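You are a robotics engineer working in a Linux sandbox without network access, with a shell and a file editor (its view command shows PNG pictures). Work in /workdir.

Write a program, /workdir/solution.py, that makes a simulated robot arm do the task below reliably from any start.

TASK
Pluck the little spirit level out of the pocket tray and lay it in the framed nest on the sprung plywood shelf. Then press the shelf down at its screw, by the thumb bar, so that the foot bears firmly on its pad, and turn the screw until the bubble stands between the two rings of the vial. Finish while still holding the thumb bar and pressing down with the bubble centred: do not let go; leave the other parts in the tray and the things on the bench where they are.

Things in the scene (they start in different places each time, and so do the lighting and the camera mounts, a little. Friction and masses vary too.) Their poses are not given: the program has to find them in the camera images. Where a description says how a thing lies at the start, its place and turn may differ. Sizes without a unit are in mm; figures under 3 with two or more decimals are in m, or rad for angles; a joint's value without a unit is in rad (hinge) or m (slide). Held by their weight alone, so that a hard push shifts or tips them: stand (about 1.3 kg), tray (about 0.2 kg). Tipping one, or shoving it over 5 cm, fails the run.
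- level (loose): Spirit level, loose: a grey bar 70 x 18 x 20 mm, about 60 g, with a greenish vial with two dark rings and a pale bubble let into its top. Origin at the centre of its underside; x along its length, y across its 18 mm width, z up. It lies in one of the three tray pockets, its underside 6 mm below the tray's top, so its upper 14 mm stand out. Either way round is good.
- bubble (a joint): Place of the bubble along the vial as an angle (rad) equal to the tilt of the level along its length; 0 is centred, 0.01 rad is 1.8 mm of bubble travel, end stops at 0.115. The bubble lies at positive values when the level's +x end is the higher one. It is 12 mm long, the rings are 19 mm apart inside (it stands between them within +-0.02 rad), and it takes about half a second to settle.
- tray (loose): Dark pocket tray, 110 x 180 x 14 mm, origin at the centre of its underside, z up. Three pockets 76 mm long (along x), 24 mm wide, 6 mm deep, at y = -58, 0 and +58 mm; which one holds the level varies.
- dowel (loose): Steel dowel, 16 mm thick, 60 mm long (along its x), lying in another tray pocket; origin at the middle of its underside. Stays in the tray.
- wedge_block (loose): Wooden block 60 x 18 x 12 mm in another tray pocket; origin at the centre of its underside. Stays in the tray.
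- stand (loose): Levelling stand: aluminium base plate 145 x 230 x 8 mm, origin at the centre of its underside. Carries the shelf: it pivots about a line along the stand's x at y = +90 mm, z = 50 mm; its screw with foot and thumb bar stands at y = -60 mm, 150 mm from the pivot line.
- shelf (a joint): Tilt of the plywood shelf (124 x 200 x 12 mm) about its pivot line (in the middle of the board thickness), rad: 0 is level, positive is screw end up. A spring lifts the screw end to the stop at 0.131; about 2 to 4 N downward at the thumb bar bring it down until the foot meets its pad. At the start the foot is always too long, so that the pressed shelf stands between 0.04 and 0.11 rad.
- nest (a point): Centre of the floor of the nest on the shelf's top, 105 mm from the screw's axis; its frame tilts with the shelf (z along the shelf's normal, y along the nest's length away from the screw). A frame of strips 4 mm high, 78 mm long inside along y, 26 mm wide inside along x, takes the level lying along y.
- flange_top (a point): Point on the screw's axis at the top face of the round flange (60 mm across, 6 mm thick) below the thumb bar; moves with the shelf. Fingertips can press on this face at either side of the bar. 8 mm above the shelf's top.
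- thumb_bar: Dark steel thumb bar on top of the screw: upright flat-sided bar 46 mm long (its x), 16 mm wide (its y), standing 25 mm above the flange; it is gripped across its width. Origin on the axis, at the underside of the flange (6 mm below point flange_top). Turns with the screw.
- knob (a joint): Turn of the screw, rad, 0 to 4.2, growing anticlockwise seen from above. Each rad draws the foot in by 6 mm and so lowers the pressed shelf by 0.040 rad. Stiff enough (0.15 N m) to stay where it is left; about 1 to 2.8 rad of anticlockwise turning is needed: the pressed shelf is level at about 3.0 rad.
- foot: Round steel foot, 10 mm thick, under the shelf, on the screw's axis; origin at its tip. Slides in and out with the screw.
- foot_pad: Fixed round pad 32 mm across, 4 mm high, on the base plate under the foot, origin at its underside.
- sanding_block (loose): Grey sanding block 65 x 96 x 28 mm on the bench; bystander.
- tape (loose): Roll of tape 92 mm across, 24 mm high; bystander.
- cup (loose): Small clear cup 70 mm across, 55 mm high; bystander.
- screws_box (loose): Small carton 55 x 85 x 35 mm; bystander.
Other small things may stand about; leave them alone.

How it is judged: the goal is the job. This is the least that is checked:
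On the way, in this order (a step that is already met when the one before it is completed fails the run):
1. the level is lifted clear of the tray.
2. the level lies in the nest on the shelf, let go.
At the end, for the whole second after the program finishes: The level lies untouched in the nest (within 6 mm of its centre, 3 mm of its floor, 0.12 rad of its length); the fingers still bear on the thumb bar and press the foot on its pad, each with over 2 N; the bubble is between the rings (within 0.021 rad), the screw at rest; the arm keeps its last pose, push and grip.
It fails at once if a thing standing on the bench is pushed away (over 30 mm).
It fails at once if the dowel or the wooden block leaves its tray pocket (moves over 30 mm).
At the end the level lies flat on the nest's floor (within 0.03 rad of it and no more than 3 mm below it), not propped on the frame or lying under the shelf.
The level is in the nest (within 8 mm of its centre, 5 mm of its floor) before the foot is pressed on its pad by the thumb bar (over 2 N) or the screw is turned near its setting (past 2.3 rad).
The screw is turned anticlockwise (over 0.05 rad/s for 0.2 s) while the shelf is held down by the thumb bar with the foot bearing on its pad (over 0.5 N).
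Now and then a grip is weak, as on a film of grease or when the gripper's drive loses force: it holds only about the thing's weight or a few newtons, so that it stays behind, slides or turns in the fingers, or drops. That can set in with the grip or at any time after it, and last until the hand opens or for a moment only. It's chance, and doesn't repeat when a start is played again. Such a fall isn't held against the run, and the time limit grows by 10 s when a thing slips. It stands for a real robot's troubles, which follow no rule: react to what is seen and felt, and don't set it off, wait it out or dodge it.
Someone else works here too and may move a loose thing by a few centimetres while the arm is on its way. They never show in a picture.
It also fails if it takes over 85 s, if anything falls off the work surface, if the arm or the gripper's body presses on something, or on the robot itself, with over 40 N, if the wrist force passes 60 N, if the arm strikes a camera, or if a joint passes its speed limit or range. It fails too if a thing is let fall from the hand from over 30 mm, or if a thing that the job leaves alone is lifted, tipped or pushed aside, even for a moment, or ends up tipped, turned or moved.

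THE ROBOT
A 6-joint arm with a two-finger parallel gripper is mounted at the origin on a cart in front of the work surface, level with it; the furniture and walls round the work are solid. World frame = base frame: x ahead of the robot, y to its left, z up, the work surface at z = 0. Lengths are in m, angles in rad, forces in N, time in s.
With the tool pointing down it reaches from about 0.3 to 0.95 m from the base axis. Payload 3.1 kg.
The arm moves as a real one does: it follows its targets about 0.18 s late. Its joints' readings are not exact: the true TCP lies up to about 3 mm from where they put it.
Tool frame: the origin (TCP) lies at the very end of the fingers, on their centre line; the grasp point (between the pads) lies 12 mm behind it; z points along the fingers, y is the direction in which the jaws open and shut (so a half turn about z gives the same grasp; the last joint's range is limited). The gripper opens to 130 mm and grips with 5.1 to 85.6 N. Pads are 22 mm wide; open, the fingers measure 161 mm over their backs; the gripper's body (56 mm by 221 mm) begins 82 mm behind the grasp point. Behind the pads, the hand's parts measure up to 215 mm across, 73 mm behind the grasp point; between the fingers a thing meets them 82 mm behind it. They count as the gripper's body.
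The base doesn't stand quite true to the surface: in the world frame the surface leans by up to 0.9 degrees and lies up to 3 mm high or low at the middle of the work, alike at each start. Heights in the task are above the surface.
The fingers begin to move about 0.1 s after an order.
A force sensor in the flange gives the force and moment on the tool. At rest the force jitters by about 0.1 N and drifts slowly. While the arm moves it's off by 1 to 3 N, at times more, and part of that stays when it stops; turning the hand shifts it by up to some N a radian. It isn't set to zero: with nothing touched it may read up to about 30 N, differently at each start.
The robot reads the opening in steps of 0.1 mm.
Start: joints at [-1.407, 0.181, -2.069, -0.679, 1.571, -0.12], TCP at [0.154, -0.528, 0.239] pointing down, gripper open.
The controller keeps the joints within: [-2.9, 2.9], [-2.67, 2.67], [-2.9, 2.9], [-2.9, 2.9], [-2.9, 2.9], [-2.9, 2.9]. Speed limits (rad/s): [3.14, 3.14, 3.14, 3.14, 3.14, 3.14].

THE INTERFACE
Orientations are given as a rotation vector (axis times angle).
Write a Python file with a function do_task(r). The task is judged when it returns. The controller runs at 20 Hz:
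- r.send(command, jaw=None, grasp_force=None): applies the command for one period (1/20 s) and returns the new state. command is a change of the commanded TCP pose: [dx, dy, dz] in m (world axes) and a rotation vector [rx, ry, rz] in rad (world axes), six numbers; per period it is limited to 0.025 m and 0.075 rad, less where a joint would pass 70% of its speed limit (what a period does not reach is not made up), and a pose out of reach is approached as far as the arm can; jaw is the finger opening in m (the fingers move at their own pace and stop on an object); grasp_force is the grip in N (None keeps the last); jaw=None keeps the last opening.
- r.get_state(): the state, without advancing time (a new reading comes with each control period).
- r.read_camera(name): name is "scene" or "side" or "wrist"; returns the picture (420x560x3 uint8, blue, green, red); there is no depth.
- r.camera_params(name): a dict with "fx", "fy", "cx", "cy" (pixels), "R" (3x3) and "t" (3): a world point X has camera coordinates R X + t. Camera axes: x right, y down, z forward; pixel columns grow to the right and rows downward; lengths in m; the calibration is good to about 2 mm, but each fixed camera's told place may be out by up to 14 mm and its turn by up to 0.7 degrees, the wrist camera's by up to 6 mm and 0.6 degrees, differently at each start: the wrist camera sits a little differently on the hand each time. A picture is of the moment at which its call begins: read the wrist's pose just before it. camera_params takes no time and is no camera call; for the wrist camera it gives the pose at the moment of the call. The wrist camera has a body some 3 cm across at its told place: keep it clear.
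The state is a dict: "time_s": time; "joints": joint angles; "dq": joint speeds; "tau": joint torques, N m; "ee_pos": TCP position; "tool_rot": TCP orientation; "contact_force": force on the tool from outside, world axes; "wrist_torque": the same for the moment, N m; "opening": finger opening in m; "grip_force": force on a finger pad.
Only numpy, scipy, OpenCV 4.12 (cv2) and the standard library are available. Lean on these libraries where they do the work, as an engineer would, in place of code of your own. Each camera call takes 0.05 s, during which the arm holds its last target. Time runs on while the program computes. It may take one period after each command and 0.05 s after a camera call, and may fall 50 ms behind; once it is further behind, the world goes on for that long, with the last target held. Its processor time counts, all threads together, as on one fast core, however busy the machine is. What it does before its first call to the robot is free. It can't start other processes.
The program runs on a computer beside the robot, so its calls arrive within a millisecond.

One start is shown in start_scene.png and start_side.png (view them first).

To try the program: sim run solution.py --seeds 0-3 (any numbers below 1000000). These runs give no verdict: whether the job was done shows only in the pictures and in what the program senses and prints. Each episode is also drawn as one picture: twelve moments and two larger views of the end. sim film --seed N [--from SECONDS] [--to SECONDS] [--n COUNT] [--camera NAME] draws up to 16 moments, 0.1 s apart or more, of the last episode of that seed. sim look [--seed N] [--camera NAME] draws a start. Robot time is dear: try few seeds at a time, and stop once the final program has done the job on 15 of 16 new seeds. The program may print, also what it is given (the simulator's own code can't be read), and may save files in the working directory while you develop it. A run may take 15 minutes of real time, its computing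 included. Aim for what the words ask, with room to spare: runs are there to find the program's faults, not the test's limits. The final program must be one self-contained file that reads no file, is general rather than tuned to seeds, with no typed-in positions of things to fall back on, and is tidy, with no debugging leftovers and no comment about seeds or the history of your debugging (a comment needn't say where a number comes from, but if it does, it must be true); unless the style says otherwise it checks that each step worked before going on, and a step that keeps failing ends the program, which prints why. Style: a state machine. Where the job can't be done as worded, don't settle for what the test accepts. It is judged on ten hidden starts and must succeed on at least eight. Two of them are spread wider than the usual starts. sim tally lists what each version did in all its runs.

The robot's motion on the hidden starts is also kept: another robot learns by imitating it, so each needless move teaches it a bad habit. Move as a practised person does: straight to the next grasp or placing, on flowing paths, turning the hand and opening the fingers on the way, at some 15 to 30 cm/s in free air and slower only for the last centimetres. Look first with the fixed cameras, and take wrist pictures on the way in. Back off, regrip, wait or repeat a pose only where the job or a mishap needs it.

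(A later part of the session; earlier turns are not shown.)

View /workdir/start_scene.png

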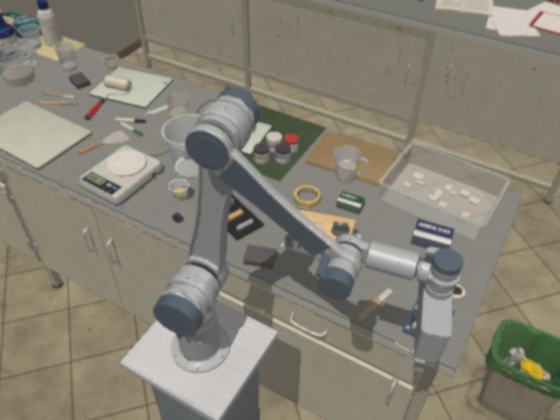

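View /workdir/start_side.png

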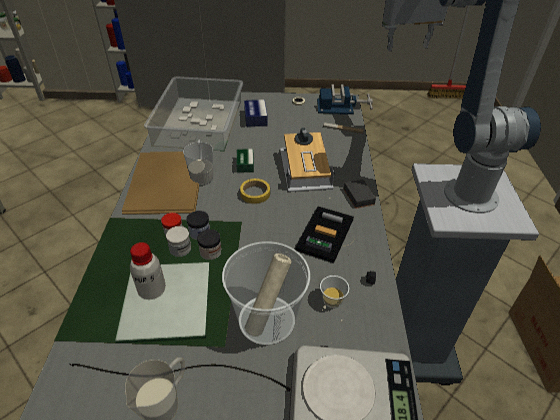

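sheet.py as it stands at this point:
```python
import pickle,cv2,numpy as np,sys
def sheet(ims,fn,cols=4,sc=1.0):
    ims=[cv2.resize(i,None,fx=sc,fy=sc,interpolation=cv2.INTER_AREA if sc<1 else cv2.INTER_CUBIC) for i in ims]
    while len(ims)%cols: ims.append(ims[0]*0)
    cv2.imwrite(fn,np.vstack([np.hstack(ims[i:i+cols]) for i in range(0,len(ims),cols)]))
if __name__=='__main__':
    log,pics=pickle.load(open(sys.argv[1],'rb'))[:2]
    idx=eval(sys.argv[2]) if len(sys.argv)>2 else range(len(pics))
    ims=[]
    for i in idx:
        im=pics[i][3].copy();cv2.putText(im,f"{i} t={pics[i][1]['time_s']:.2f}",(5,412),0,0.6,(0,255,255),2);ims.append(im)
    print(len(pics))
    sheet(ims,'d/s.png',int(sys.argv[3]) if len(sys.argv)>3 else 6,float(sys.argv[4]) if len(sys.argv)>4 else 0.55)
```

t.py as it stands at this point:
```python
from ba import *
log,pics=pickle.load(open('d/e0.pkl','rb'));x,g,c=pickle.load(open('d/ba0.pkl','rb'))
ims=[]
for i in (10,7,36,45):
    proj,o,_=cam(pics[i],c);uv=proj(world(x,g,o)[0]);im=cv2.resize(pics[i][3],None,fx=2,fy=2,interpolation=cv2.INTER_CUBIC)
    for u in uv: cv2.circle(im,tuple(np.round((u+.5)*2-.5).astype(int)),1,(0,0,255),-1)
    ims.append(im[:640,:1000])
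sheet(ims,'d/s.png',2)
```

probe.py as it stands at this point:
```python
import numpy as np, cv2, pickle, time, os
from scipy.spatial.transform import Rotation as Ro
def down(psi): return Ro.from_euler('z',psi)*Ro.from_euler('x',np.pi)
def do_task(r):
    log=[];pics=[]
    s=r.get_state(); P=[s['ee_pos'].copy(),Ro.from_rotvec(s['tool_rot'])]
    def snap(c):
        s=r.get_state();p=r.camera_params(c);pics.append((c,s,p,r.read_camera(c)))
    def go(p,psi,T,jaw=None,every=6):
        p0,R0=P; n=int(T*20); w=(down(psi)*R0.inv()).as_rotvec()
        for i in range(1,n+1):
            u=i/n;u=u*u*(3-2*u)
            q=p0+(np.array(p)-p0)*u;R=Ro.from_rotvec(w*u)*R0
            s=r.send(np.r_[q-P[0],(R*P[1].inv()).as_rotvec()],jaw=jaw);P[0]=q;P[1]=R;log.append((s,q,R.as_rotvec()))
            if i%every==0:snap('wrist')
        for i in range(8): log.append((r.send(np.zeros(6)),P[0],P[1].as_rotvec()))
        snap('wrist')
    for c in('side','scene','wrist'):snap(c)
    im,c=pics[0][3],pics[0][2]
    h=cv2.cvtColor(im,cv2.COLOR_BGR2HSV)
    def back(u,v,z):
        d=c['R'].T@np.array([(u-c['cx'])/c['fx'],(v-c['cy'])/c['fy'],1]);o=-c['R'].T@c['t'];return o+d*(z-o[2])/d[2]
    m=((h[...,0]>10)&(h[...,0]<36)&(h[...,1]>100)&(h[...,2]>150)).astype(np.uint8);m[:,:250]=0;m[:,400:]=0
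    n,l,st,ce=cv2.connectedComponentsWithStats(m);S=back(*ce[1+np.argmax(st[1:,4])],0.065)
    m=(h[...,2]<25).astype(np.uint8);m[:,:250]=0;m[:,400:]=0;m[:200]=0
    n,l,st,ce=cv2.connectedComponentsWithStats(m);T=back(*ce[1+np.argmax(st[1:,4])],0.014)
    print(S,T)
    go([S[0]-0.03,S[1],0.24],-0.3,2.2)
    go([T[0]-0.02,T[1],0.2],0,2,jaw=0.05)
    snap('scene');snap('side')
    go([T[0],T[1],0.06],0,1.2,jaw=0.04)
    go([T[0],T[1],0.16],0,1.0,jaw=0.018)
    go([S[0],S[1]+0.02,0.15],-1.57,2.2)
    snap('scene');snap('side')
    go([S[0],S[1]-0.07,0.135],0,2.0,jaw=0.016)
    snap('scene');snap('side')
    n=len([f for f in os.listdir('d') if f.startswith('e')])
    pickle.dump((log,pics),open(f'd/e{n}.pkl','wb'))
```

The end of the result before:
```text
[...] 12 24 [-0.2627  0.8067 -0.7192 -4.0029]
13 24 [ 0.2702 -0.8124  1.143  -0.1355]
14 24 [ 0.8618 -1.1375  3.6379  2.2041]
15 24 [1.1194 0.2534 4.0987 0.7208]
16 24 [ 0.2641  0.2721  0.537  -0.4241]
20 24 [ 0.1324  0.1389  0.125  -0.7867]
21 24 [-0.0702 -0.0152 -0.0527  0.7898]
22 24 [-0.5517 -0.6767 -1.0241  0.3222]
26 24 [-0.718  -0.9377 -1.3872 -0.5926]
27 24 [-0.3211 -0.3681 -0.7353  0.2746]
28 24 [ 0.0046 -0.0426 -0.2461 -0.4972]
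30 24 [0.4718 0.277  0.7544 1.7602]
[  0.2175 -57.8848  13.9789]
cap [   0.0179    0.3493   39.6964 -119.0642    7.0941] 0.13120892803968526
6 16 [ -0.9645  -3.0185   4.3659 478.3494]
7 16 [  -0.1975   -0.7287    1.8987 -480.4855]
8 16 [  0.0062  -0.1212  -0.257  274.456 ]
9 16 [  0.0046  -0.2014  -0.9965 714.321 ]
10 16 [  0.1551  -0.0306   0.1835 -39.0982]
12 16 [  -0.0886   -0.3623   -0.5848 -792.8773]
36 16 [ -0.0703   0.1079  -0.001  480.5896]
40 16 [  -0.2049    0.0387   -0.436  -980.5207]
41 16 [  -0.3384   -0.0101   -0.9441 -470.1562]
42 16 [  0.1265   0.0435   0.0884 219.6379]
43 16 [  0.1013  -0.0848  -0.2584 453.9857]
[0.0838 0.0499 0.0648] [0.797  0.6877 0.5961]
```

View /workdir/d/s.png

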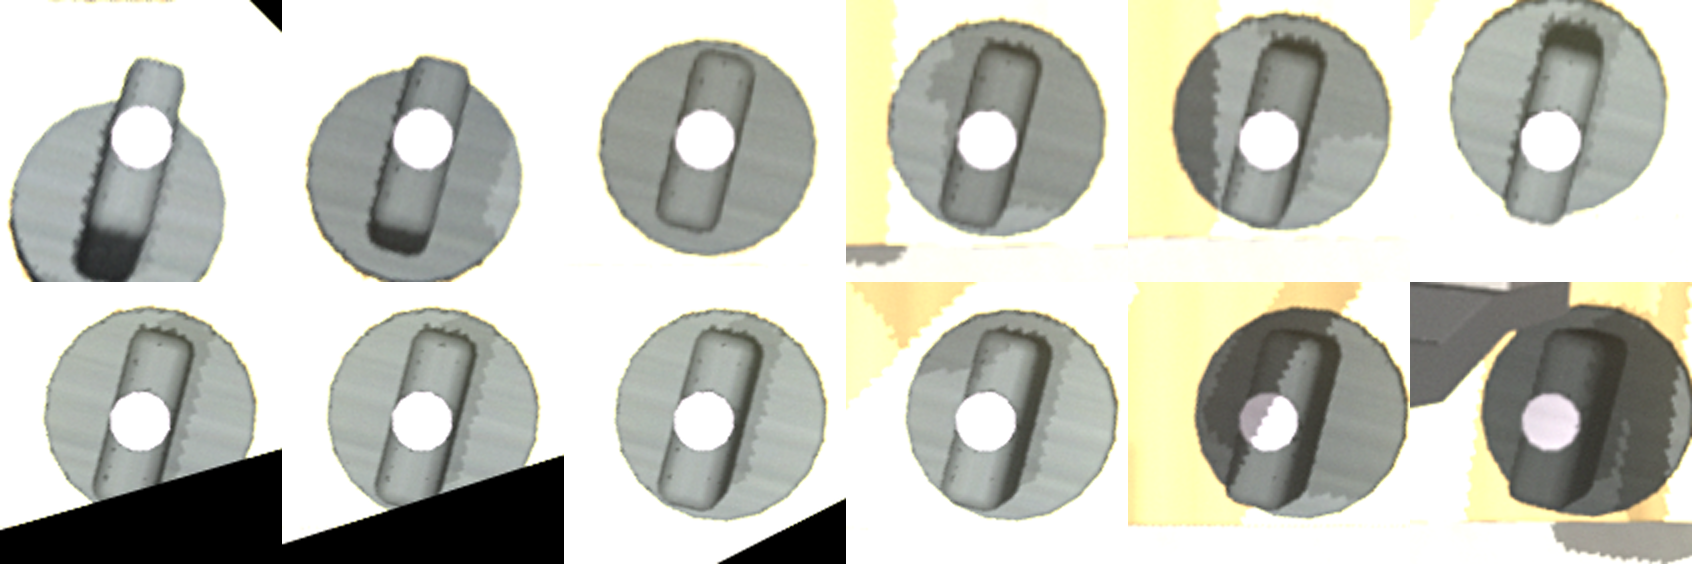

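```bash
cd /workdir; cat > solution.py <<'E'
"""Lay the spirit level in the nest, then press the shelf down and level it by its screw.

The job is a state machine (class Job).  Things are found by matching a plan view of a picture
against their shape, and then measured by fitting their edges.  The side camera gives the first,
rough places; the wrist camera, calibrated on the fingertips, refines them while the arm moves.
"""
from collections import deque

import cv2
import numpy as np
from scipy.interpolate import BSpline
from scipy.optimize import least_squares
from scipy.spatial.transform import Rotation

cv2.setNumThreads(1)

PERIOD = 0.05
LAST_JOINT_LIMIT = 2.82         # rad, kept a little inside the controller's
WORK_CENTRE, WORK_RADIUS = (0.52, 0.0), (0.27, 0.52)    # the part of the bench that is searched

# The shelf's frame has its origin on the pivot line and y pointing away from the screw.
PIVOT_HEIGHT = 0.050
SHELF_STOP = 0.131
SCREW_ARM = 0.150
NEST = (0.0, -0.045, 0.006)
FLANGE_TOP = (0.0, -SCREW_ARM, 0.014)
BAR_HEIGHT, BAR_WIDTH = 0.025, 0.016
TILT_PER_TURN = 0.040
TRAY_HEIGHT, POCKET_DEPTH = 0.014, 0.006
LEVEL_WIDTH, LEVEL_HEIGHT = 0.018, 0.020
RING_PLACE = 0.0102             # from the middle of the vial to the middle of a ring
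BUBBLE_TRAVEL = 0.18            # m per rad

GRIP_HEIGHT = 0.0095            # fingertips above the level's underside
LEVEL_JAW, RELEASE_JAW, BAR_JAW = 0.044, 0.032, 0.029
LEVEL_GRIP, BAR_GRIP = 25.0, 35.0
PRESS_FORCE = 12.0


class Failure(Exception):
    """A step of the job cannot be done."""


# ------------------------------------------------------------------------------------ geometry

def frame(xyz=(0, 0, 0), turn=(0, 0, 0)):
    """Homogeneous transform from a translation and a rotation vector."""
    T = np.eye(4)
    T[:3, :3] = cv2.Rodrigues(np.array(turn, float))[0]
    T[:3, 3] = xyz
    return T


FLIP = frame(turn=(np.pi, 0, 0))    # between an upright frame and the tool pointing down on it
inv = np.linalg.inv
norm = np.linalg.norm


def apply(T, points):
    return np.asarray(points) @ T[:3, :3].T + T[:3, 3]


def turn_of(T):
    return Rotation.from_matrix(T[:3, :3]).as_rotvec()


def yaw_of(T):
    return np.arctan2(T[1, 0], T[0, 0])


def nearest(angle, to, period=2 * np.pi):
    """The angle, shifted by whole periods to lie nearest to another."""
    return angle + period * np.round((to - angle) / period)


def hand_frame(pose):
    """Tool frame of a pose (x, y, z, lean about x, lean about y, yaw); the yaw is not wrapped."""
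    return frame(pose[:3], (pose[3], pose[4], 0)) @ frame(turn=(0, 0, pose[5])) @ FLIP


def hand_pose(T, yaw_near):
    """Inverse of hand_frame, with the yaw taken nearest to the given one."""
    up = -T[:3, 2]
    axis = np.array([-up[1], up[0], 0.0])
    lean = axis * np.arctan2(norm(axis), up[2]) / max(norm(axis), 1e-9)
    return np.r_[T[:3, 3], lean[:2], nearest(yaw_of(frame(turn=-lean) @ T), yaw_near)]


def backed_off(pose, distance):
    """The pose, drawn back along the fingers."""
    return pose - np.r_[hand_frame(pose)[:3, 2] * distance, 0, 0, 0]


# ---------------------------------------------------------------------------------- perception

def woodiness(image):
    return cv2.subtract(image[..., 2], image[..., 0]).astype(np.float32)


def greenness(image):
    return cv2.subtract(image[..., 1], np.maximum(image[..., 0], image[..., 2])).astype(np.float32)


def brightness(image):
    return cv2.cvtColor(image, cv2.COLOR_BGR2GRAY).astype(np.float32)


def darkness(image):
    """High where the picture is far darker than is usual in it."""
    value = image.max(axis=2).astype(np.float32)
    return np.clip(100 - 130 * value / np.median(value[100:300:4, ::4]), 0, None)


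def sample(channel, pixels):
    pixels = pixels.astype(np.float32)
    return cv2.remap(channel, pixels[..., 0], pixels[..., 1], cv2.INTER_LINEAR)


class View:
    """A picture, the pose of its camera, and a mask of the pixels that show the scene."""

    def __init__(self, image, params, camera):
        self.image = image
        self.camera = camera
        self.to_camera = inv(camera)
        self.focal = np.array([params["fx"], params["fy"]])
        self.centre = np.array([params["cx"], params["cy"]])
        self.clear = np.ones(image.shape[:2], np.float32)

    def project(self, points):
        local = apply(self.to_camera, points)
        return local[..., :2] / np.maximum(local[..., 2:], 0.01) * self.focal + self.centre

    def hide(self, points):
        """Mask what lies behind the convex hull of the points."""
        hull = cv2.convexHull(self.project(points).astype(np.int32))
        cv2.fillConvexPoly(self.clear, hull, 0.0)

    def shows(self, points):
        return sample(self.clear, self.project(points)[None])[0] > 0.99

    def plan(self, channel, plane, half_size, cell):
        """A channel resampled on the xy plane of a frame, on a grid centred on its origin."""
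        nx, ny = (np.array(half_size) / cell).astype(int)
        grid = np.array([[cell, 0, -nx * cell], [0, cell, -ny * cell], [0, 0, 0], [0, 0, 1]])
        K = np.array([[self.focal[0], 0, self.centre[0]], [0, self.focal[1], self.centre[1]],
                      [0, 0, 1]])
        return cv2.warpPerspective(channel, K @ (self.to_camera @ plane)[:3] @ grid,
                                   (2 * nx + 1, 2 * ny + 1),
                                   flags=cv2.INTER_LINEAR | cv2.WARP_INVERSE_MAP)


def edge(a, b, count, depth=0.0, solid=1):
    """Rows (point, direction, depth, solid) along an edge whose marked side is on its left.

    Depth is the height of the wall below the edge; solid is 1 if the wall belongs to the marked
    side and -1 if to the other.  Where the wall is in view, its foot is the outline.
    """
    a, b = np.array(a, float), np.array(b, float)
    rest = np.r_[(b - a) / norm(b - a), depth, solid]
    return np.array([np.r_[a + (b - a) * s, rest] for s in np.linspace(0.12, 0.88, count)])


def ring_of_edges(corners, count, depth=0.0, solid=1):
    return np.vstack([edge(a, b, count, depth, solid)
                      for a, b in zip(corners, np.roll(corners, -1, axis=0))])


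def rectangle(half_x, y_from, y_to, z):
    return np.array([(-half_x, y_from, z), (half_x, y_from, z),
                     (half_x, y_to, z), (-half_x, y_to, z)])


def circle(centre, radius, count):
    angles = np.arange(count) * 2 * np.pi / count
    return centre + radius * np.c_[np.cos(angles), np.sin(angles), np.zeros(count)]


def find_edges(channel, view, points, directions, reach):
    """For each point: the steepest fall of the channel across its edge, within reach pixels."""
    pixels = view.project(points)
    along = view.project(points + 1e-4 * directions) - pixels
    normals = np.c_[-along[:, 1], along[:, 0]] / norm(along, axis=1, keepdims=True)
    steps = np.arange(-reach - 1, reach + 1.1, 0.5)
    rays = pixels[:, None] + normals[:, None] * steps[:, None]
    profiles = sample(channel, rays)
    falls = profiles[:, :-4] - profiles[:, 4:]
    best = falls[:, 1:-1].argmax(axis=1) + 1
    before, peak, after = (falls[np.arange(len(best)), best + k] for k in (-1, 0, 1))
    fraction = np.clip(0.5 * (before - after) / (before - 2 * peak + after - 1e-6), -1, 1)
    found = pixels + normals * (steps[best + 2] + 0.5 * fraction)[:, None]
    return found, normals, peak, sample(view.clear, rays).min(axis=1) > 0.99


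def fit_edges(view, channel, edges, pose, sigmas, reaches, contrast):
    """Refine a pose, free by sigmas in its own frame, so that the edges lie on the picture's.

    Returns the pose, the share of the edge points in view, and the share of those that fit.
    """
    channel = cv2.GaussianBlur(channel, (0, 0), 0.8)
    sigmas = np.array(sigmas, float)
    points, directions = edges[:, :3].copy(), edges[:, 3:6]
    outward = np.cross(directions, (0, 0, 1)) * edges[:, 7:]
    eye = (inv(pose) @ view.camera)[:3, 3]
    points[:, 2] -= edges[:, 6] * (((eye - points) * outward).sum(axis=1) > 0)

    def moved(x):
        return pose @ frame(x[:3] * sigmas[:3], x[3:] * sigmas[3:])

    def misses(x):
        return ((view.project(apply(moved(x), points[use])) - found[use]) * normals[use]).sum(axis=1)

    x = np.zeros(6)
    for reach in reaches:
        T = moved(x)
        found, normals, peak, shown = find_edges(channel, view, apply(T, points),
                                                 directions @ T[:3, :3].T, reach)
        use = shown & (peak > contrast)
        if use.sum() < 8:
            return pose, shown.mean(), 0.0
        x = least_squares(lambda x: np.r_[misses(x), 0.5 * x], x, loss="soft_l1",
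                          f_scale=reach / 6, max_nfev=5, ftol=1e-2).x
    return moved(x), shown.mean(), (abs(misses(x)) < 1.5).sum() / shown.sum()


class Shape:
    """How a thing looks: a channel that marks it, its plan, and its edges."""

    def __init__(self, channel, contrast, edges, outline, holes, rim, cell):
        self.channel, self.contrast, self.edges, self.cell = channel, contrast, edges, cell
        self.middle = frame(outline.mean(axis=0))
        self.half = int((norm(outline[0] - outline.mean(axis=0)) + rim) / cell) + 1
        fine = np.zeros((8 * self.half + 4,) * 2, np.float32)
        for polygon, value in [(outline, 1.0)] + [(hole, 0.0) for hole in holes]:
            corners = (polygon - outline.mean(axis=0))[:, :2] * 4 / cell + 4 * self.half + 1.5
            cv2.fillConvexPoly(fine, np.round(corners).astype(np.int32), value)
        around = cv2.dilate(fine, np.ones((2 * int(4 * rim / cell) + 1,) * 2)) - fine
        template = fine / fine.sum() - around / around.sum()
        self.template = 8 * cv2.resize(template, None, fx=0.25, fy=0.25, interpolation=cv2.INTER_AREA)

    def search(self, view, guess, radius, turns):
        """Best match of the plan near a guess, shifted in its xy plane and turned about its z."""
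        marked = np.clip(self.channel(view.image) / (1.5 * self.contrast) - 1, -1, 1) * view.clear
        plane = guess @ self.middle
        plan = view.plan(marked, plane, np.add(radius, (self.half * self.cell,) * 2), self.cell)
        best = (-np.inf, guess)
        for turn in turns:
            spin = cv2.getRotationMatrix2D((self.half, self.half), -np.degrees(turn), 1)
            scores = cv2.matchTemplate(plan, cv2.warpAffine(self.template, spin, self.template.shape),
                                       cv2.TM_CCORR)
            _, score, _, place = cv2.minMaxLoc(scores)
            if score > best[0]:
                shift = (place - (np.array(scores.shape[::-1]) - 1) / 2) * self.cell
                best = (score, plane @ frame((*shift, 0), (0, 0, turn)) @ inv(self.middle))
        return best

    def fit(self, view, guess, sigmas, reaches=(6, 3), shown=0.3, fitting=0.6):
        """The pose measured from a close guess, or None if the thing is not seen there."""
        if view.shows(apply(guess, self.edges[:, :3])).mean() < shown:
            return None
        pose, in_view, fits = fit_edges(view, self.channel(view.image), self.edges, guess, sigmas,
                                        reaches, self.contrast * 0.6)
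        return pose if in_view >= shown and fits >= fitting else None


BOARD = rectangle(0.0614, -0.1825, 0.0158, 0.006)
FLANGE = circle(FLANGE_TOP, 0.0294, 28)
SHELF = Shape(woodiness, 25, np.vstack([
    ring_of_edges(BOARD, 12, 0.012),
    ring_of_edges(rectangle(0.0177, -0.0887, -0.0013, 0.010)[::-1], 7, 0.004, -1),
    ring_of_edges(rectangle(0.0132, -0.0842, -0.0058, 0.010), 5, 0.004, -1),
    ring_of_edges(FLANGE[::-1], 1, 0.006, -1)]), BOARD, [FLANGE], rim=0.025, cell=0.005)

TRAY_TOP = rectangle(0.055, -0.090, 0.090, TRAY_HEIGHT)
TRAY = Shape(darkness, 30, ring_of_edges(TRAY_TOP, 10, TRAY_HEIGHT), TRAY_TOP, [],
             rim=0.02, cell=0.005)

VIAL = rectangle(0.028, -0.0055, 0.0055, 0.016)
LEVEL = Shape(greenness, 25, np.vstack([
    edge(VIAL[0], VIAL[1], 9), edge(VIAL[2], VIAL[3], 9),
    edge((0.0279, -0.002, LEVEL_HEIGHT), (0.0279, 0.002, LEVEL_HEIGHT), 4),
    edge((-0.0279, 0.002, LEVEL_HEIGHT), (-0.0279, -0.002, LEVEL_HEIGHT), 4)]),
    VIAL, [], rim=0.008, cell=0.002)

# Outline of a finger as the wrist camera sees it: tool frame, y counted from the pad's face.
FINGER = np.array([(0.0099, 0.0053, 0.0), (0.0099, 0.0103, 0.0),
                   (0.0097, 0.0103, -0.0290), (0.0109, 0.0164, -0.0498)])


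def calibrate_wrist(mean_picture, params, told_mount, opening):
    """The wrist camera's pose in the tool frame, fitted to the dark outlines of the fingers."""
    view = View(mean_picture, params, told_mount)
    edges = []
    for side in (-1, 1):
        corners = ((FINGER + (0, opening / 2, 0)) * (1, side, 1))[::side]
        edges += [edge(a, b, 7) for a, b in zip(corners, corners[1:])]
    edges = np.vstack(edges)
    pixels = view.project(edges[:, :3])
    _, normals, _, _ = find_edges(mean_picture, view, edges[:, :3], edges[:, 3:6], 1)
    shifts = np.mgrid[-9:9.1:0.75, -9:9.1:0.75, -9:9.1:3].reshape(3, -1).T / 1000
    pixels = view.project(edges[None, :, :3] + shifts[:, None])
    steps = sample(mean_picture, pixels - 1.5 * normals) - sample(mean_picture, pixels + 1.5 * normals)
    shift = shifts[np.clip(steps, -25, 25).sum(axis=1).argmax()]
    pose, _, fits = fit_edges(view, mean_picture, edges, frame(shift),
                              (0.005, 0.005, 0.005, 0.003, 0.003, 0.007), (4, 2), 6)
    return inv(pose) @ told_mount if fits > 0.7 else None


BAR_ANGLES = np.arange(180) * np.pi / 180


def bar_evidence(view, shelf):
    """For each of BAR_ANGLES, how much the top of the thumb bar outshines its rounded edges."""
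    top = shelf @ frame(FLANGE_TOP) @ frame((0, 0, BAR_HEIGHT - 0.001))
    if not view.shows(apply(top, circle(np.zeros(3), 0.02, 12))).all():
        return 0.0
    along = np.r_[-0.019:-0.0089:0.002, 0.009:0.0191:0.002]
    across = np.array([-0.0075, -0.0045, 0.0045, 0.0075])
    flat = (along[:, None] + 1j * across).ravel() * np.exp(1j * BAR_ANGLES)[:, None]
    pixels = view.project(apply(top, np.dstack([flat.real, flat.imag, np.zeros(flat.shape)])))
    shade = np.log(sample(brightness(view.image), pixels) + 5).reshape(len(BAR_ANGLES), -1, 4)
    return np.clip(shade[..., 1:3] - shade[..., ::3], -0.15, 0.15).mean(axis=(1, 2))


def read_bubble(view, level):
    """The bubble's angle, positive towards the level's +x end, or None if it is not in view."""
    cell = 0.0003
    top = level @ frame((0, 0, LEVEL_HEIGHT - 0.001))
    plan = view.plan(view.image, top, (0.030, 0.014), cell)
    green = greenness(plan) > 25
    rows = np.flatnonzero(green.mean(axis=1) > 0.25)
    if len(rows) * cell < 0.005:
        return None
    strip = plan[rows].astype(np.float32)
    x = (np.arange(plan.shape[1]) - plan.shape[1] // 2) * cell
    glow = np.median(strip[..., 1], axis=0)
    glow /= np.median(glow[abs(x) < 0.02])
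    centres = x[abs(x) < 0.008]
    rings = np.array([np.interp(centres + side * RING_PLACE, x, glow) for side in (-1, 1)])
    best = rings.sum(axis=0).argmin()
    pale = (strip[..., 2] > 0.8 * strip[..., 1]) & (strip[..., 1] > 0.75 * np.median(strip[..., 1]))
    pale = (pale.sum(axis=0) * cell > 0.0015) & (abs(x - centres[best]) < 0.0265)
    if rings[:, best].max() > 0.8 or not 0.007 < pale.sum() * cell < 0.016:
        return None
    return (np.median(x[pale]) - centres[best]) / BUBBLE_TRAVEL


# -------------------------------------------------------------------------------------- motion

class Arm:
    """Follows reference poses, takes pictures, and keeps the force sensor's zero."""

    SPEED, TURN_RATE, TOUCH_SPEED = 0.25, 1.05, 0.035
    ACCELERATION, BRAKING, CORNERING = 0.7, 0.45, 0.9
    LAGS = np.arange(0.09, 0.45, 0.02)      # the arm's impulse response: a delay and two lags
    LAG_WEIGHTS = (LAGS - 0.08) * np.exp(-(LAGS - 0.08) / 0.057)

    def __init__(self, robot):
        self.robot = robot
        self.state = robot.get_state()
        self.reference = hand_pose(self.tool, self.yaw_at_mid_range)
        self.command = self.reference.copy()
        self.trim = np.zeros(6)
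        self.history = deque([np.r_[self.time, self.reference]], maxlen=14)
        self.forces = deque([self.state["contact_force"]], maxlen=4)
        self.force_zero = self.state["contact_force"]
        self.jaw = self.grip = self.mount = None

    @property
    def time(self):
        return self.state["time_s"]

    @property
    def opening(self):
        return self.state["opening"]

    @property
    def tool(self):
        return frame(self.state["ee_pos"], self.state["tool_rot"])

    @property
    def pose(self):
        return hand_pose(self.tool, self.reference[5])

    @property
    def yaw_at_mid_range(self):
        """The hand's yaw at which the last joint stands at zero."""
        return self.state["joints"][0]

    @property
    def force(self):
        return self.state["contact_force"] - self.force_zero

    @property
    def push(self):
        """Force with which the fingers press along their length."""
        return -self.force @ self.tool[:3, 2]

    def zero_force(self):
        self.force_zero = np.mean(self.forces, axis=0)

    def step(self, reference=None, free=False):
        """One control period.  In free air, the standing error of the servo is trimmed out."""
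        if reference is not None:
            self.reference = np.array(reference)
        if free:
            past = np.array(self.history).T
            expected = np.array([np.average(np.interp(self.time - self.LAGS, past[0], row),
                                            weights=self.LAG_WEIGHTS) for row in past[1:]])
            if norm(self.reference[:3] - expected[:3]) < 0.03:
                self.trim += 0.12 * np.clip(expected - self.pose, -0.004, 0.004)
        change = self.reference + self.trim - self.command
        change /= max(1.0, norm(change[:3]) / 0.0248, norm(change[3:]) / 0.07)
        turn = turn_of(hand_frame(self.command + change) @ inv(hand_frame(self.command)))
        self.command = self.command + change
        self.history.append(np.r_[self.time + PERIOD / 2, self.command - self.trim])
        self.state = self.robot.send(np.r_[change[:3], turn], jaw=self.jaw, grasp_force=self.grip)
        self.forces.append(self.state["contact_force"])

    def wait(self, seconds, until=lambda: False):
        end = self.time + seconds
        while self.time < end - 1e-6:
            self.step()
            if until():
                return True
        return False

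    def halt(self):
        """Stop where the arm is, rather than where it was last sent."""
        self.step(self.pose)

    def picture(self, name):
        self.state = self.robot.get_state()
        params = self.robot.camera_params(name)
        to_camera = np.eye(4)
        to_camera[:3, :3], to_camera[:3, 3] = params["R"], params["t"]
        return self.robot.read_camera(name), params, inv(to_camera)

    def wrist_view(self):
        image, params, told = self.picture("wrist")
        tool = self.tool
        view = View(image, params, told if self.mount is None else tool @ self.mount)
        for side in (-1, 1):
            for z_from, z_to, thick in ((0.001, -0.03, 0.0115), (-0.03, -0.085, 0.03)):
                block = [(x, side * (self.opening / 2 + y), z) for x in (-0.012, 0.012)
                         for y, z in ((0, z_from), (0.0115, z_from), (0, z_to), (thick, z_to))]
                view.hide(apply(tool, block))
        view.hide(apply(tool, rectangle(0.021, -0.15, 0.15, -0.085)))
        view.hide(apply(tool, rectangle(0.036, -0.11, 0.11, -0.12)))
        return view

    def glide(self, route, watch=lambda: None, ready=lambda: True, touch=None):
        """Follow a spline through the control poses that route() gives, which may drift.

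        watch() is called every third period and ends the move by returning anything but None.
        The last centimetres are entered only when ready(); there, a push of more than touch
        newtons ends the move.  Returns watch's word, "unsure", "touched" or "arrived".
        """
        start = self.reference.copy()
        controls = np.array([start, *route()])
        knots = np.r_[0, 0, np.linspace(0, 1, len(controls) - 1), 1, 1]
        grid = np.linspace(0, 1, 160)
        basis = BSpline.design_matrix(grid, knots, 2).toarray()
        progress, speed, held, ticks, clock = 0.0, 0.0, 0.0, 0, self.time - PERIOD
        while True:
            dt, clock = min(self.time - clock, 2 * PERIOD), self.time
            drift = np.array([start, *route()]) - controls
            controls += np.clip(0.3 * drift, -1, 1) / max(1.0, norm(drift[-1, :3]) / 0.025)
            path = basis @ controls
            moves = np.diff(path, axis=0)
            lengths = np.hypot(norm(moves[:, :3], axis=1),
                               norm(moves[:, 3:], axis=1) * 0.7 * self.SPEED / self.TURN_RATE) + 1e-9
            arc = np.r_[0, np.cumsum(lengths)]
            here = np.interp(progress, grid, arc)
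            left = arc[-1] - here

            bends = norm(np.diff(moves[:, :3] / lengths[:, None], axis=0), axis=1) / lengths[1:]
            limits = np.minimum(np.sqrt(self.CORNERING / (np.r_[bends, 0] + 1e-6)),
                                self.TURN_RATE * lengths / (norm(moves[:, 3:], axis=1) + 1e-9))
            if touch is not None:
                limits[arc[1:] > arc[-1] - 0.012] = self.TOUCH_SPEED
            settled = left < 0.03 or (ready() and norm(drift[-1, :3]) < 0.004)
            room = max(left - (0.0 if settled else 0.045), 0.0)
            ahead = arc[1:] > here
            allowed = np.sqrt(np.r_[limits[ahead] ** 2 + 2 * self.BRAKING * (arc[1:][ahead] - here),
                                    2 * self.BRAKING * room].min())
            speed = min(self.SPEED, speed + self.ACCELERATION * dt, allowed)
            progress = np.interp(here + min(speed * dt, room), arc, grid)
            self.step([np.interp(progress, grid, column) for column in path.T], free=True)

            if norm(self.pose[:3] - path[-1, :3]) > 0.012:
                self.zero_force()
            elif touch is not None and self.push > touch:
                self.halt()
                return "touched"
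            held = held + dt if room < 1e-4 else 0.0
            if held and not settled and held > 1.5:
                return "unsure"
            if held and settled and (norm(self.pose[:3] - path[-1, :3]) < 0.002 or held > 0.4):
                return "arrived"
            ticks += 1
            if ticks % 3 == 0:
                word = watch()
                self.state = self.robot.get_state()
                if word is not None:
                    return word


# ------------------------------------------------------------------------------------- the job

class Job:
    """Each state is a method that does one step, checks it, and returns the next state."""

    def __init__(self, robot):
        self.arm = Arm(robot)
        self.shelf = self.tray = self.level = self.in_hand = None
        self.seen = {"shelf": -np.inf, "level": -np.inf}
        self.finger_pictures = []
        self.bar_votes = np.zeros(len(BAR_ANGLES))

    def run(self):
        state = self.survey
        while state is not None:
            print(f"{self.arm.time:5.2f} s  {state.__name__}")
            state = state()

    # Keeping track of things

    def fresh(self, name):
        return self.arm.time - self.seen[name] < 0.9

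    def learn_mount(self):
        image, params, told = self.arm.picture("wrist")
        self.finger_pictures.append(brightness(image))
        if len(self.finger_pictures) >= 8:
            self.arm.mount = calibrate_wrist(np.mean(self.finger_pictures[2:], axis=0), params,
                                             inv(self.arm.tool) @ told, self.arm.opening)

    def track_shelf(self, view):
        sigmas = (0.01, 0.01, 0.002, 0.002, 0.002, 0.05)
        shelf = SHELF.fit(view, self.shelf, sigmas)
        if shelf is None and view.shows(apply(self.shelf, BOARD)).any():
            _, guess = SHELF.search(view, self.shelf, 0.07, np.arange(-0.4, 0.41, 0.08))
            shelf = SHELF.fit(view, guess, (0.01, 0.01, 0.006, 0.005, 0.005, 0.05), (10, 5, 3))
        if shelf is not None:
            self.shelf, self.seen["shelf"] = shelf, self.arm.time
            self.bar_votes += bar_evidence(view, shelf)

    def track_tray(self, view):
        sigmas = (0.01, 0.01, 0.004, 0.002, 0.002, 0.05)
        tray = TRAY.fit(view, self.tray, sigmas, shown=0.5)
        if tray is None and view.shows(apply(self.tray, TRAY_TOP)).any():
            _, guess = TRAY.search(view, self.tray, 0.08, np.arange(-0.5, 0.51, 0.1))
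            tray = TRAY.fit(view, guess, sigmas, (10, 5, 3), shown=0.5)
        if tray is not None:
            self.tray = tray
            floor = tray @ frame((0, 0, TRAY_HEIGHT - POCKET_DEPTH))
            _, guess = LEVEL.search(view, floor, (0.008, 0.066), (-0.06, 0, 0.06))
            level = LEVEL.fit(view, guess, (0.005, 0.005, 0.0003, 1e-4, 1e-4, 0.05), shown=0.5)
            if level is not None:
                self.level, self.seen["level"] = level, self.arm.time

    # States

    def survey(self):
        view = View(*self.arm.picture("side"))
        score, shelf = SHELF.search(view, frame((*WORK_CENTRE, PIVOT_HEIGHT + 0.011)) @ frame((0, 0.083, 0)),
                                    WORK_RADIUS, np.arange(0, 2 * np.pi, 0.15))
        self.shelf = shelf @ SHELF.middle @ frame(turn=(-SHELF_STOP, 0, 0)) @ inv(SHELF.middle)
        score2, self.tray = TRAY.search(view, frame((*WORK_CENTRE, 0)), WORK_RADIUS, np.arange(-1.5, 1.6, 0.15))
        print(score, score2, self.shelf[:3, 3], yaw_of(self.shelf), self.tray[:3, 3], yaw_of(self.tray))
        self.level = self.tray @ frame((0, 0, TRAY_HEIGHT - POCKET_DEPTH))
        return self.reach_for_level

    def reach_for_level(self):
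        arm = self.arm
        start = arm.reference.copy()
        yaw = nearest(yaw_of(self.level), np.arctan2(self.level[1, 3], self.level[0, 3]) - 0.5, np.pi)

        def route():
            grasp = hand_pose(self.level @ frame((0, 0, GRIP_HEIGHT)) @ FLIP, yaw)
            grasp[5] = nearest(grasp[5], yaw, np.pi)
            above = backed_off(grasp, 0.15)
            swing = 0.45 * start + 0.55 * above
            swing[:2] *= (norm(start[:2]) + norm(above[:2])) / 2 / norm(swing[:2])
            swing[2], swing[5] = start[2], 0.25 * start[5] + 0.75 * grasp[5]
            return [swing, above, grasp, grasp]

        def watch():
            if arm.mount is None:
                return self.learn_mount()
            arm.jaw = LEVEL_JAW
            view = arm.wrist_view()
            if norm(arm.pose[:2] - self.shelf[:2, 3]) < norm(arm.pose[:2] - self.tray[:2, 3]):
                self.track_shelf(view)
            else:
                self.track_tray(view)

        word = arm.glide(route, watch, lambda: self.fresh("level"), touch=5)
        print(word, arm.mount[:3, 3], self.level[:3, 3], (inv(self.level) @ arm.tool)[:3, 3])
        if word == "unsure":
            raise Failure("level not seen")
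        return self.grasp_level

    def close_on(self, width, grip):
        arm = self.arm
        arm.jaw, arm.grip = 0.0, grip
        arm.wait(1.0, lambda: arm.state["grip_force"] > 0.6 * grip and arm.opening < width + 0.003)
        return abs(arm.opening - width) < 0.003

    def grasp_level(self):
        arm = self.arm
        if not self.close_on(LEVEL_WIDTH, LEVEL_GRIP):
            raise Failure("no grasp")
        held = inv(arm.tool @ FLIP) @ self.level
        self.in_hand = FLIP @ frame((held[0, 3], 0, held[2, 3]))
        return self.carry_level

    def carry_level(self):
        arm = self.arm
        start = arm.reference.copy()
        yaw = nearest(yaw_of(self.shelf) - np.pi / 2, start[5])

        def route():
            place = hand_pose(self.shelf @ frame(NEST, (0, 0, -np.pi / 2)) @ frame((0, 0, -0.001))
                              @ inv(self.in_hand), yaw)
            above = backed_off(place, 0.07)
            lifted = np.r_[start[:2], above[2], start[3:]]
            return [lifted, above, place, place]

        def watch():
            if arm.opening < LEVEL_WIDTH - 0.004:
                return "lost"
            view = arm.wrist_view()
            level = LEVEL.fit(view, arm.tool @ self.in_hand, (0.003, 0.001, 0.0003, 1e-4, 1e-3, 0.01))
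            print(arm.time, None if level is None else (FLIP @ inv(arm.tool) @ level)[:3, 3] * 1000)
            view.hide(apply(arm.tool @ self.in_hand, np.vstack([rectangle(0.037, -0.01, 0.01, z) for z in (0, LEVEL_HEIGHT)])))
            self.track_shelf(view)

        word = arm.glide(route, watch, lambda: self.fresh("shelf"), touch=3.5)
        print(word, arm.push, (inv(self.shelf @ frame(NEST)) @ arm.tool @ self.in_hand)[:3, 3])
        if word in ("lost", "unsure"):
            raise Failure(word)
        return self.release_level

    def release_level(self):
        arm = self.arm
        arm.wait(0.1)
        arm.jaw = BAR_JAW
        arm.wait(1.0, lambda: arm.opening > LEVEL_WIDTH + 0.005)
        level = LEVEL.fit(arm.wrist_view(), arm.tool @ self.in_hand, (0.003, 0.003, 0.0003, 1e-4, 1e-3, 0.05))
        self.in_nest = inv(self.shelf) @ level
        print(self.in_nest[:3, 3], yaw_of(self.in_nest))
        return self.reach_for_bar

    def on_screw(self, tilt, angle):
        return (self.shelf @ frame(turn=(SHELF_STOP - tilt, 0, 0)) @ frame(FLANGE_TOP, (0, 0, angle)) @ FLIP)

    def reach_for_bar(self):
        arm = self.arm
        start = arm.reference.copy()

        def route():
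            self.angle = BAR_ANGLES[self.bar_votes.argmax()] - np.pi
            grasp = hand_pose(self.on_screw(SHELF_STOP - 0.006, self.angle), start[5])
            return [backed_off(start, 0.05), backed_off(grasp, 0.065), grasp, grasp]

        def watch():
            if (inv(self.shelf @ frame(FLANGE_TOP)) @ arm.tool)[2, 3] > 0.012:
                self.track_shelf(arm.wrist_view())

        word = arm.glide(route, watch, touch=6)
        print(word, self.angle, self.bar_votes.max(), arm.push, self.shelf[:3, 3])
        self.tilt = SHELF_STOP - 0.006
        if not self.close_on(BAR_WIDTH, BAR_GRIP):
            raise Failure("no bar")
        return self.press

    def felt_tilt(self):
        tip = (inv(self.shelf) @ self.arm.tool)[2, 3]
        return SHELF_STOP + (tip - FLANGE_TOP[2]) / SCREW_ARM

    def hold(self):
        self.arm.step(hand_pose(self.on_screw(self.tilt, self.angle), self.arm.reference[5]))

    def press(self):
        arm = self.arm
        while arm.push < 7 and self.tilt > 0.0:
            self.tilt -= 0.005 * PERIOD / SCREW_ARM
            self.hold()
            print(f"{arm.time:.2f} {self.tilt:.4f} {self.felt_tilt():.4f}", arm.force.round(1))
        return self.turn

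    def turn(self):
        arm = self.arm
        rate = 0
        for i in range(130):
            want = 0 if i < 12 else np.clip((self.felt_tilt() + 0.008) / 0.02, 0, 0.7)
            rate += np.clip(want - rate, -0.1, 0.1)
            self.angle += rate * PERIOD
            self.tilt -= rate * PERIOD * TILT_PER_TURN + np.clip(PRESS_FORCE - arm.push, -15, 15) * 0.00012 * PERIOD / SCREW_ARM
            self.hold()
            if i % 4 == 3:
                b = read_bubble(arm.wrist_view(), self.shelf @ frame(turn=(SHELF_STOP - self.felt_tilt(), 0, 0)) @ self.in_nest)
                print(f"{arm.time:.2f} a={self.angle:.2f} {self.tilt:.4f} {self.felt_tilt():.4f}", arm.force.round(1), arm.opening, b)
            if i > 20 and rate < 0.02:
                break


def do_task(r):
    try:
        Job(r).run()
    except Failure as reason:
        print(f"Stopped: {reason}")
E
cat > rec.txt <<'E'


import pickle, os, traceback
class Rec:
    def __init__(s,r): s.r=r;s.log=[];s.pics=[];s.hook=None
    def send(s,c,jaw=None,grasp_force=None):
        if s.hook: c,jaw,grasp_force=s.hook(c,jaw,grasp_force)
        st=s.r.send(c,jaw=jaw,grasp_force=grasp_force);s.log.append((st,np.array(c),jaw));return st
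    def get_state(s): return s.r.get_state()
    def camera_params(s,n): return s.r.camera_params(n)
    def read_camera(s,n):
        st=s.r.get_state();p=s.r.camera_params(n);im=s.r.read_camera(n);s.pics.append((n,st,p,im));return im
def do_task(r):
    np.set_printoptions(precision=4,suppress=True,linewidth=200)
    q=Rec(r);job=Job(q)
    if 'HOOK' in globals(): HOOK(q,job)
    try: job.run()
    except Exception: traceback.print_exc(file=__import__('sys').stdout)
    n=len([f for f in os.listdir('d') if f.startswith('e')])
    pickle.dump((q.log,q.pics,dict(mount=job.arm.mount,shelf=job.shelf,tray=job.tray,level=job.level,in_nest=getattr(job,'in_nest',None))),open(f'd/e{n}.pkl','wb'));print('saved',n)
E
cat > dev.sh <<'E'
cat solution.py rec.txt $2 > dev.py; sim run dev.py --seeds $1
E
cat > t.py <<'E'
from solution import *
import pickle,time,glob
from sheet import sheet
np.set_printoptions(precision=4,suppress=True,linewidth=200)
log,pics=pickle.load(open('d/e0.pkl','rb'))
def cam(p):
    T=np.eye(4);T[:3,:3]=p['R'];T[:3,3]=p['t'];return inv(T)
tool=lambda s:frame(s['ee_pos'],s['tool_rot'])
t=time.time();m=calibrate_wrist(np.mean([brightness(pics[i][3]) for i in range(3,9)],0),pics[8][2],inv(tool(pics[8][1]))@cam(pics[8][2]),pics[8][1]['opening']);print(time.time()-t,m)
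told=inv(tool(pics[8][1]))@cam(pics[8][2]);print(m[:3,3]-told[:3,3],np.degrees(turn_of(inv(m)@told)))
ims=[]
for k in range(8,32):
    im=cv2.imread(f'd/side{k}.png');view=View(im,pics[0][2],cam(pics[0][2]));t=time.time()
    s1,sh=SHELF.search(view, frame((*WORK_CENTRE, PIVOT_HEIGHT + 0.011)) @ frame((0, 0.083, 0)),WORK_RADIUS, np.arange(0, 2 * np.pi, 0.15))
    sh = sh @ SHELF.middle @ frame(turn=(-SHELF_STOP, 0, 0)) @ inv(SHELF.middle)
    s2,tr=TRAY.search(view, frame((*WORK_CENTRE, 0)), WORK_RADIUS, np.arange(-1.5, 1.6, 0.15))
    print(k,round(time.time()-t,3),round(s1,2),round(s2,2),sh[:3,3],round(yaw_of(sh),2),tr[:3,3],round(yaw_of(tr),2))
    for T,S in((sh,SHELF),(tr,TRAY)):
        for u in view.project(apply(T,S.edges[:,:3])): im[int(u[1]),int(u[0])]=(255,0,255)
    ims.append(im[100:350,200:410])
sheet(ims,'d/m1.png',6,1.5)
E
python3 t.py
```

View /workdir/d/m1.png

```text
0.024100542068481445 [[-0.0078 -0.9655 -0.2602  0.0753]
 [ 1.     -0.0075 -0.0021 -0.0103]
 [ 0.0001 -0.2602  0.9656 -0.1827]
 [ 0.      0.      0.      1.    ]]
[-0.0021  0.001  -0.0054] [ 0.0285  0.131  -0.4234]
8 0.031 0.49 0.22 [ 0.5028 -0.1394  0.0502] 0.15 [0.77 0.18 0.  ] 1.2
9 0.029 0.61 0.38 [ 0.6178 -0.1944  0.0502] 0.15 [0.605 0.125 0.   ] 0.45
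10 0.028 0.55 0.36 [ 0.5859 -0.1092  0.0502] -0.13 [0.5 0.1 0. ] -0.0
11 0.029 0.63 0.33 [ 0.6629 -0.1218  0.0502] -0.28 [0.46  0.115 0.   ] -0.75
12 0.03 0.66 0.51 [ 0.5809 -0.0242  0.0502] -0.13 [0.42  0.265 0.   ] 0.3
13 0.03 0.65 0.49 [ 0.6359 -0.0492  0.0502] -0.13 [0.375 0.27  0.   ] -0.0
14 0.029 0.58 0.5 [ 0.4908 -0.0622  0.0502] 0.3 [0.445 0.295 0.   ] 0.45
15 0.031 0.62 0.48 [ 0.6559 -0.0292  0.0502] -0.13 [0.49  0.105 0.   ] -0.0
16 0.027 0.64 0.34 [ 0.665  -0.1635  0.0502] 0.0 [0.51 0.27 0.  ] 0.75
17 0.027 0.57 0.48 [ 0.66   -0.1835  0.0502] 0.0 [0.47 0.23 0.  ] 0.15
18 0.027 0.57 0.34 [ 0.4809 -0.1892  0.0502] -0.13 [0.535 0.245 0.   ] 0.3
19 0.027 0.62 0.51 [ 0.5229 -0.1068  0.0502] -0.28 [0.535 0.155 0.   ] -0.0
20 0.026 0.63 0.48 [ 0.635  -0.1835  0.0502] 0.0 [0.58 0.1  0.  ] -0.0
21 0.027 0.67 0.52 [ 0.7059 -0.1092  0.0502] -0.13 [0.5  0.15 0.  ] -0.15
22 0.027 0.59 0.25 [ 0.5928 -0.0744  0.0502] 0.15 [0.56 0.25 0.  ] -0.0
23 0.028 0.56 0.5 [0.5609 0.0558 0.0502] -0.13 [0.46  0.235 0.   ] -0.3
24 0.028 0.62 0.51 [ 0.56   -0.0135  0.0502] 0.0 [0.5   0.185 0.   ] 0.15
25 0.027 0.59 0.35 [ 0.495  -0.0985  0.0502] 0.0 [0.5  0.19 0.  ] -1.05
26 0.028 0.66 0.49 [ 0.4878 -0.0744  0.0502] 0.15 [0.45  0.285 0.   ] -0.15
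27 0.027 0.62 0.34 [ 0.625  -0.0685  0.0502] 0.0 [0.495 0.21  0.   ] 0.6
28 0.027 0.68 0.47 [ 0.6179 -0.2118  0.0502] -0.28 [0.61  0.135 0.   ] 0.15
29 0.027 0.59 0.38 [ 0.5209 -0.0942  0.0502] -0.13 [0.42  0.265 0.   ] 0.45
30 0.028 0.62 0.34 [ 0.445  -0.1235  0.0502] 0.0 [0.51  0.225 0.   ] -0.3
31 0.028 0.65 0.54 [ 0.66   -0.1085  0.0502] 0.0 [0.54 0.1  0.  ] -0.0
```

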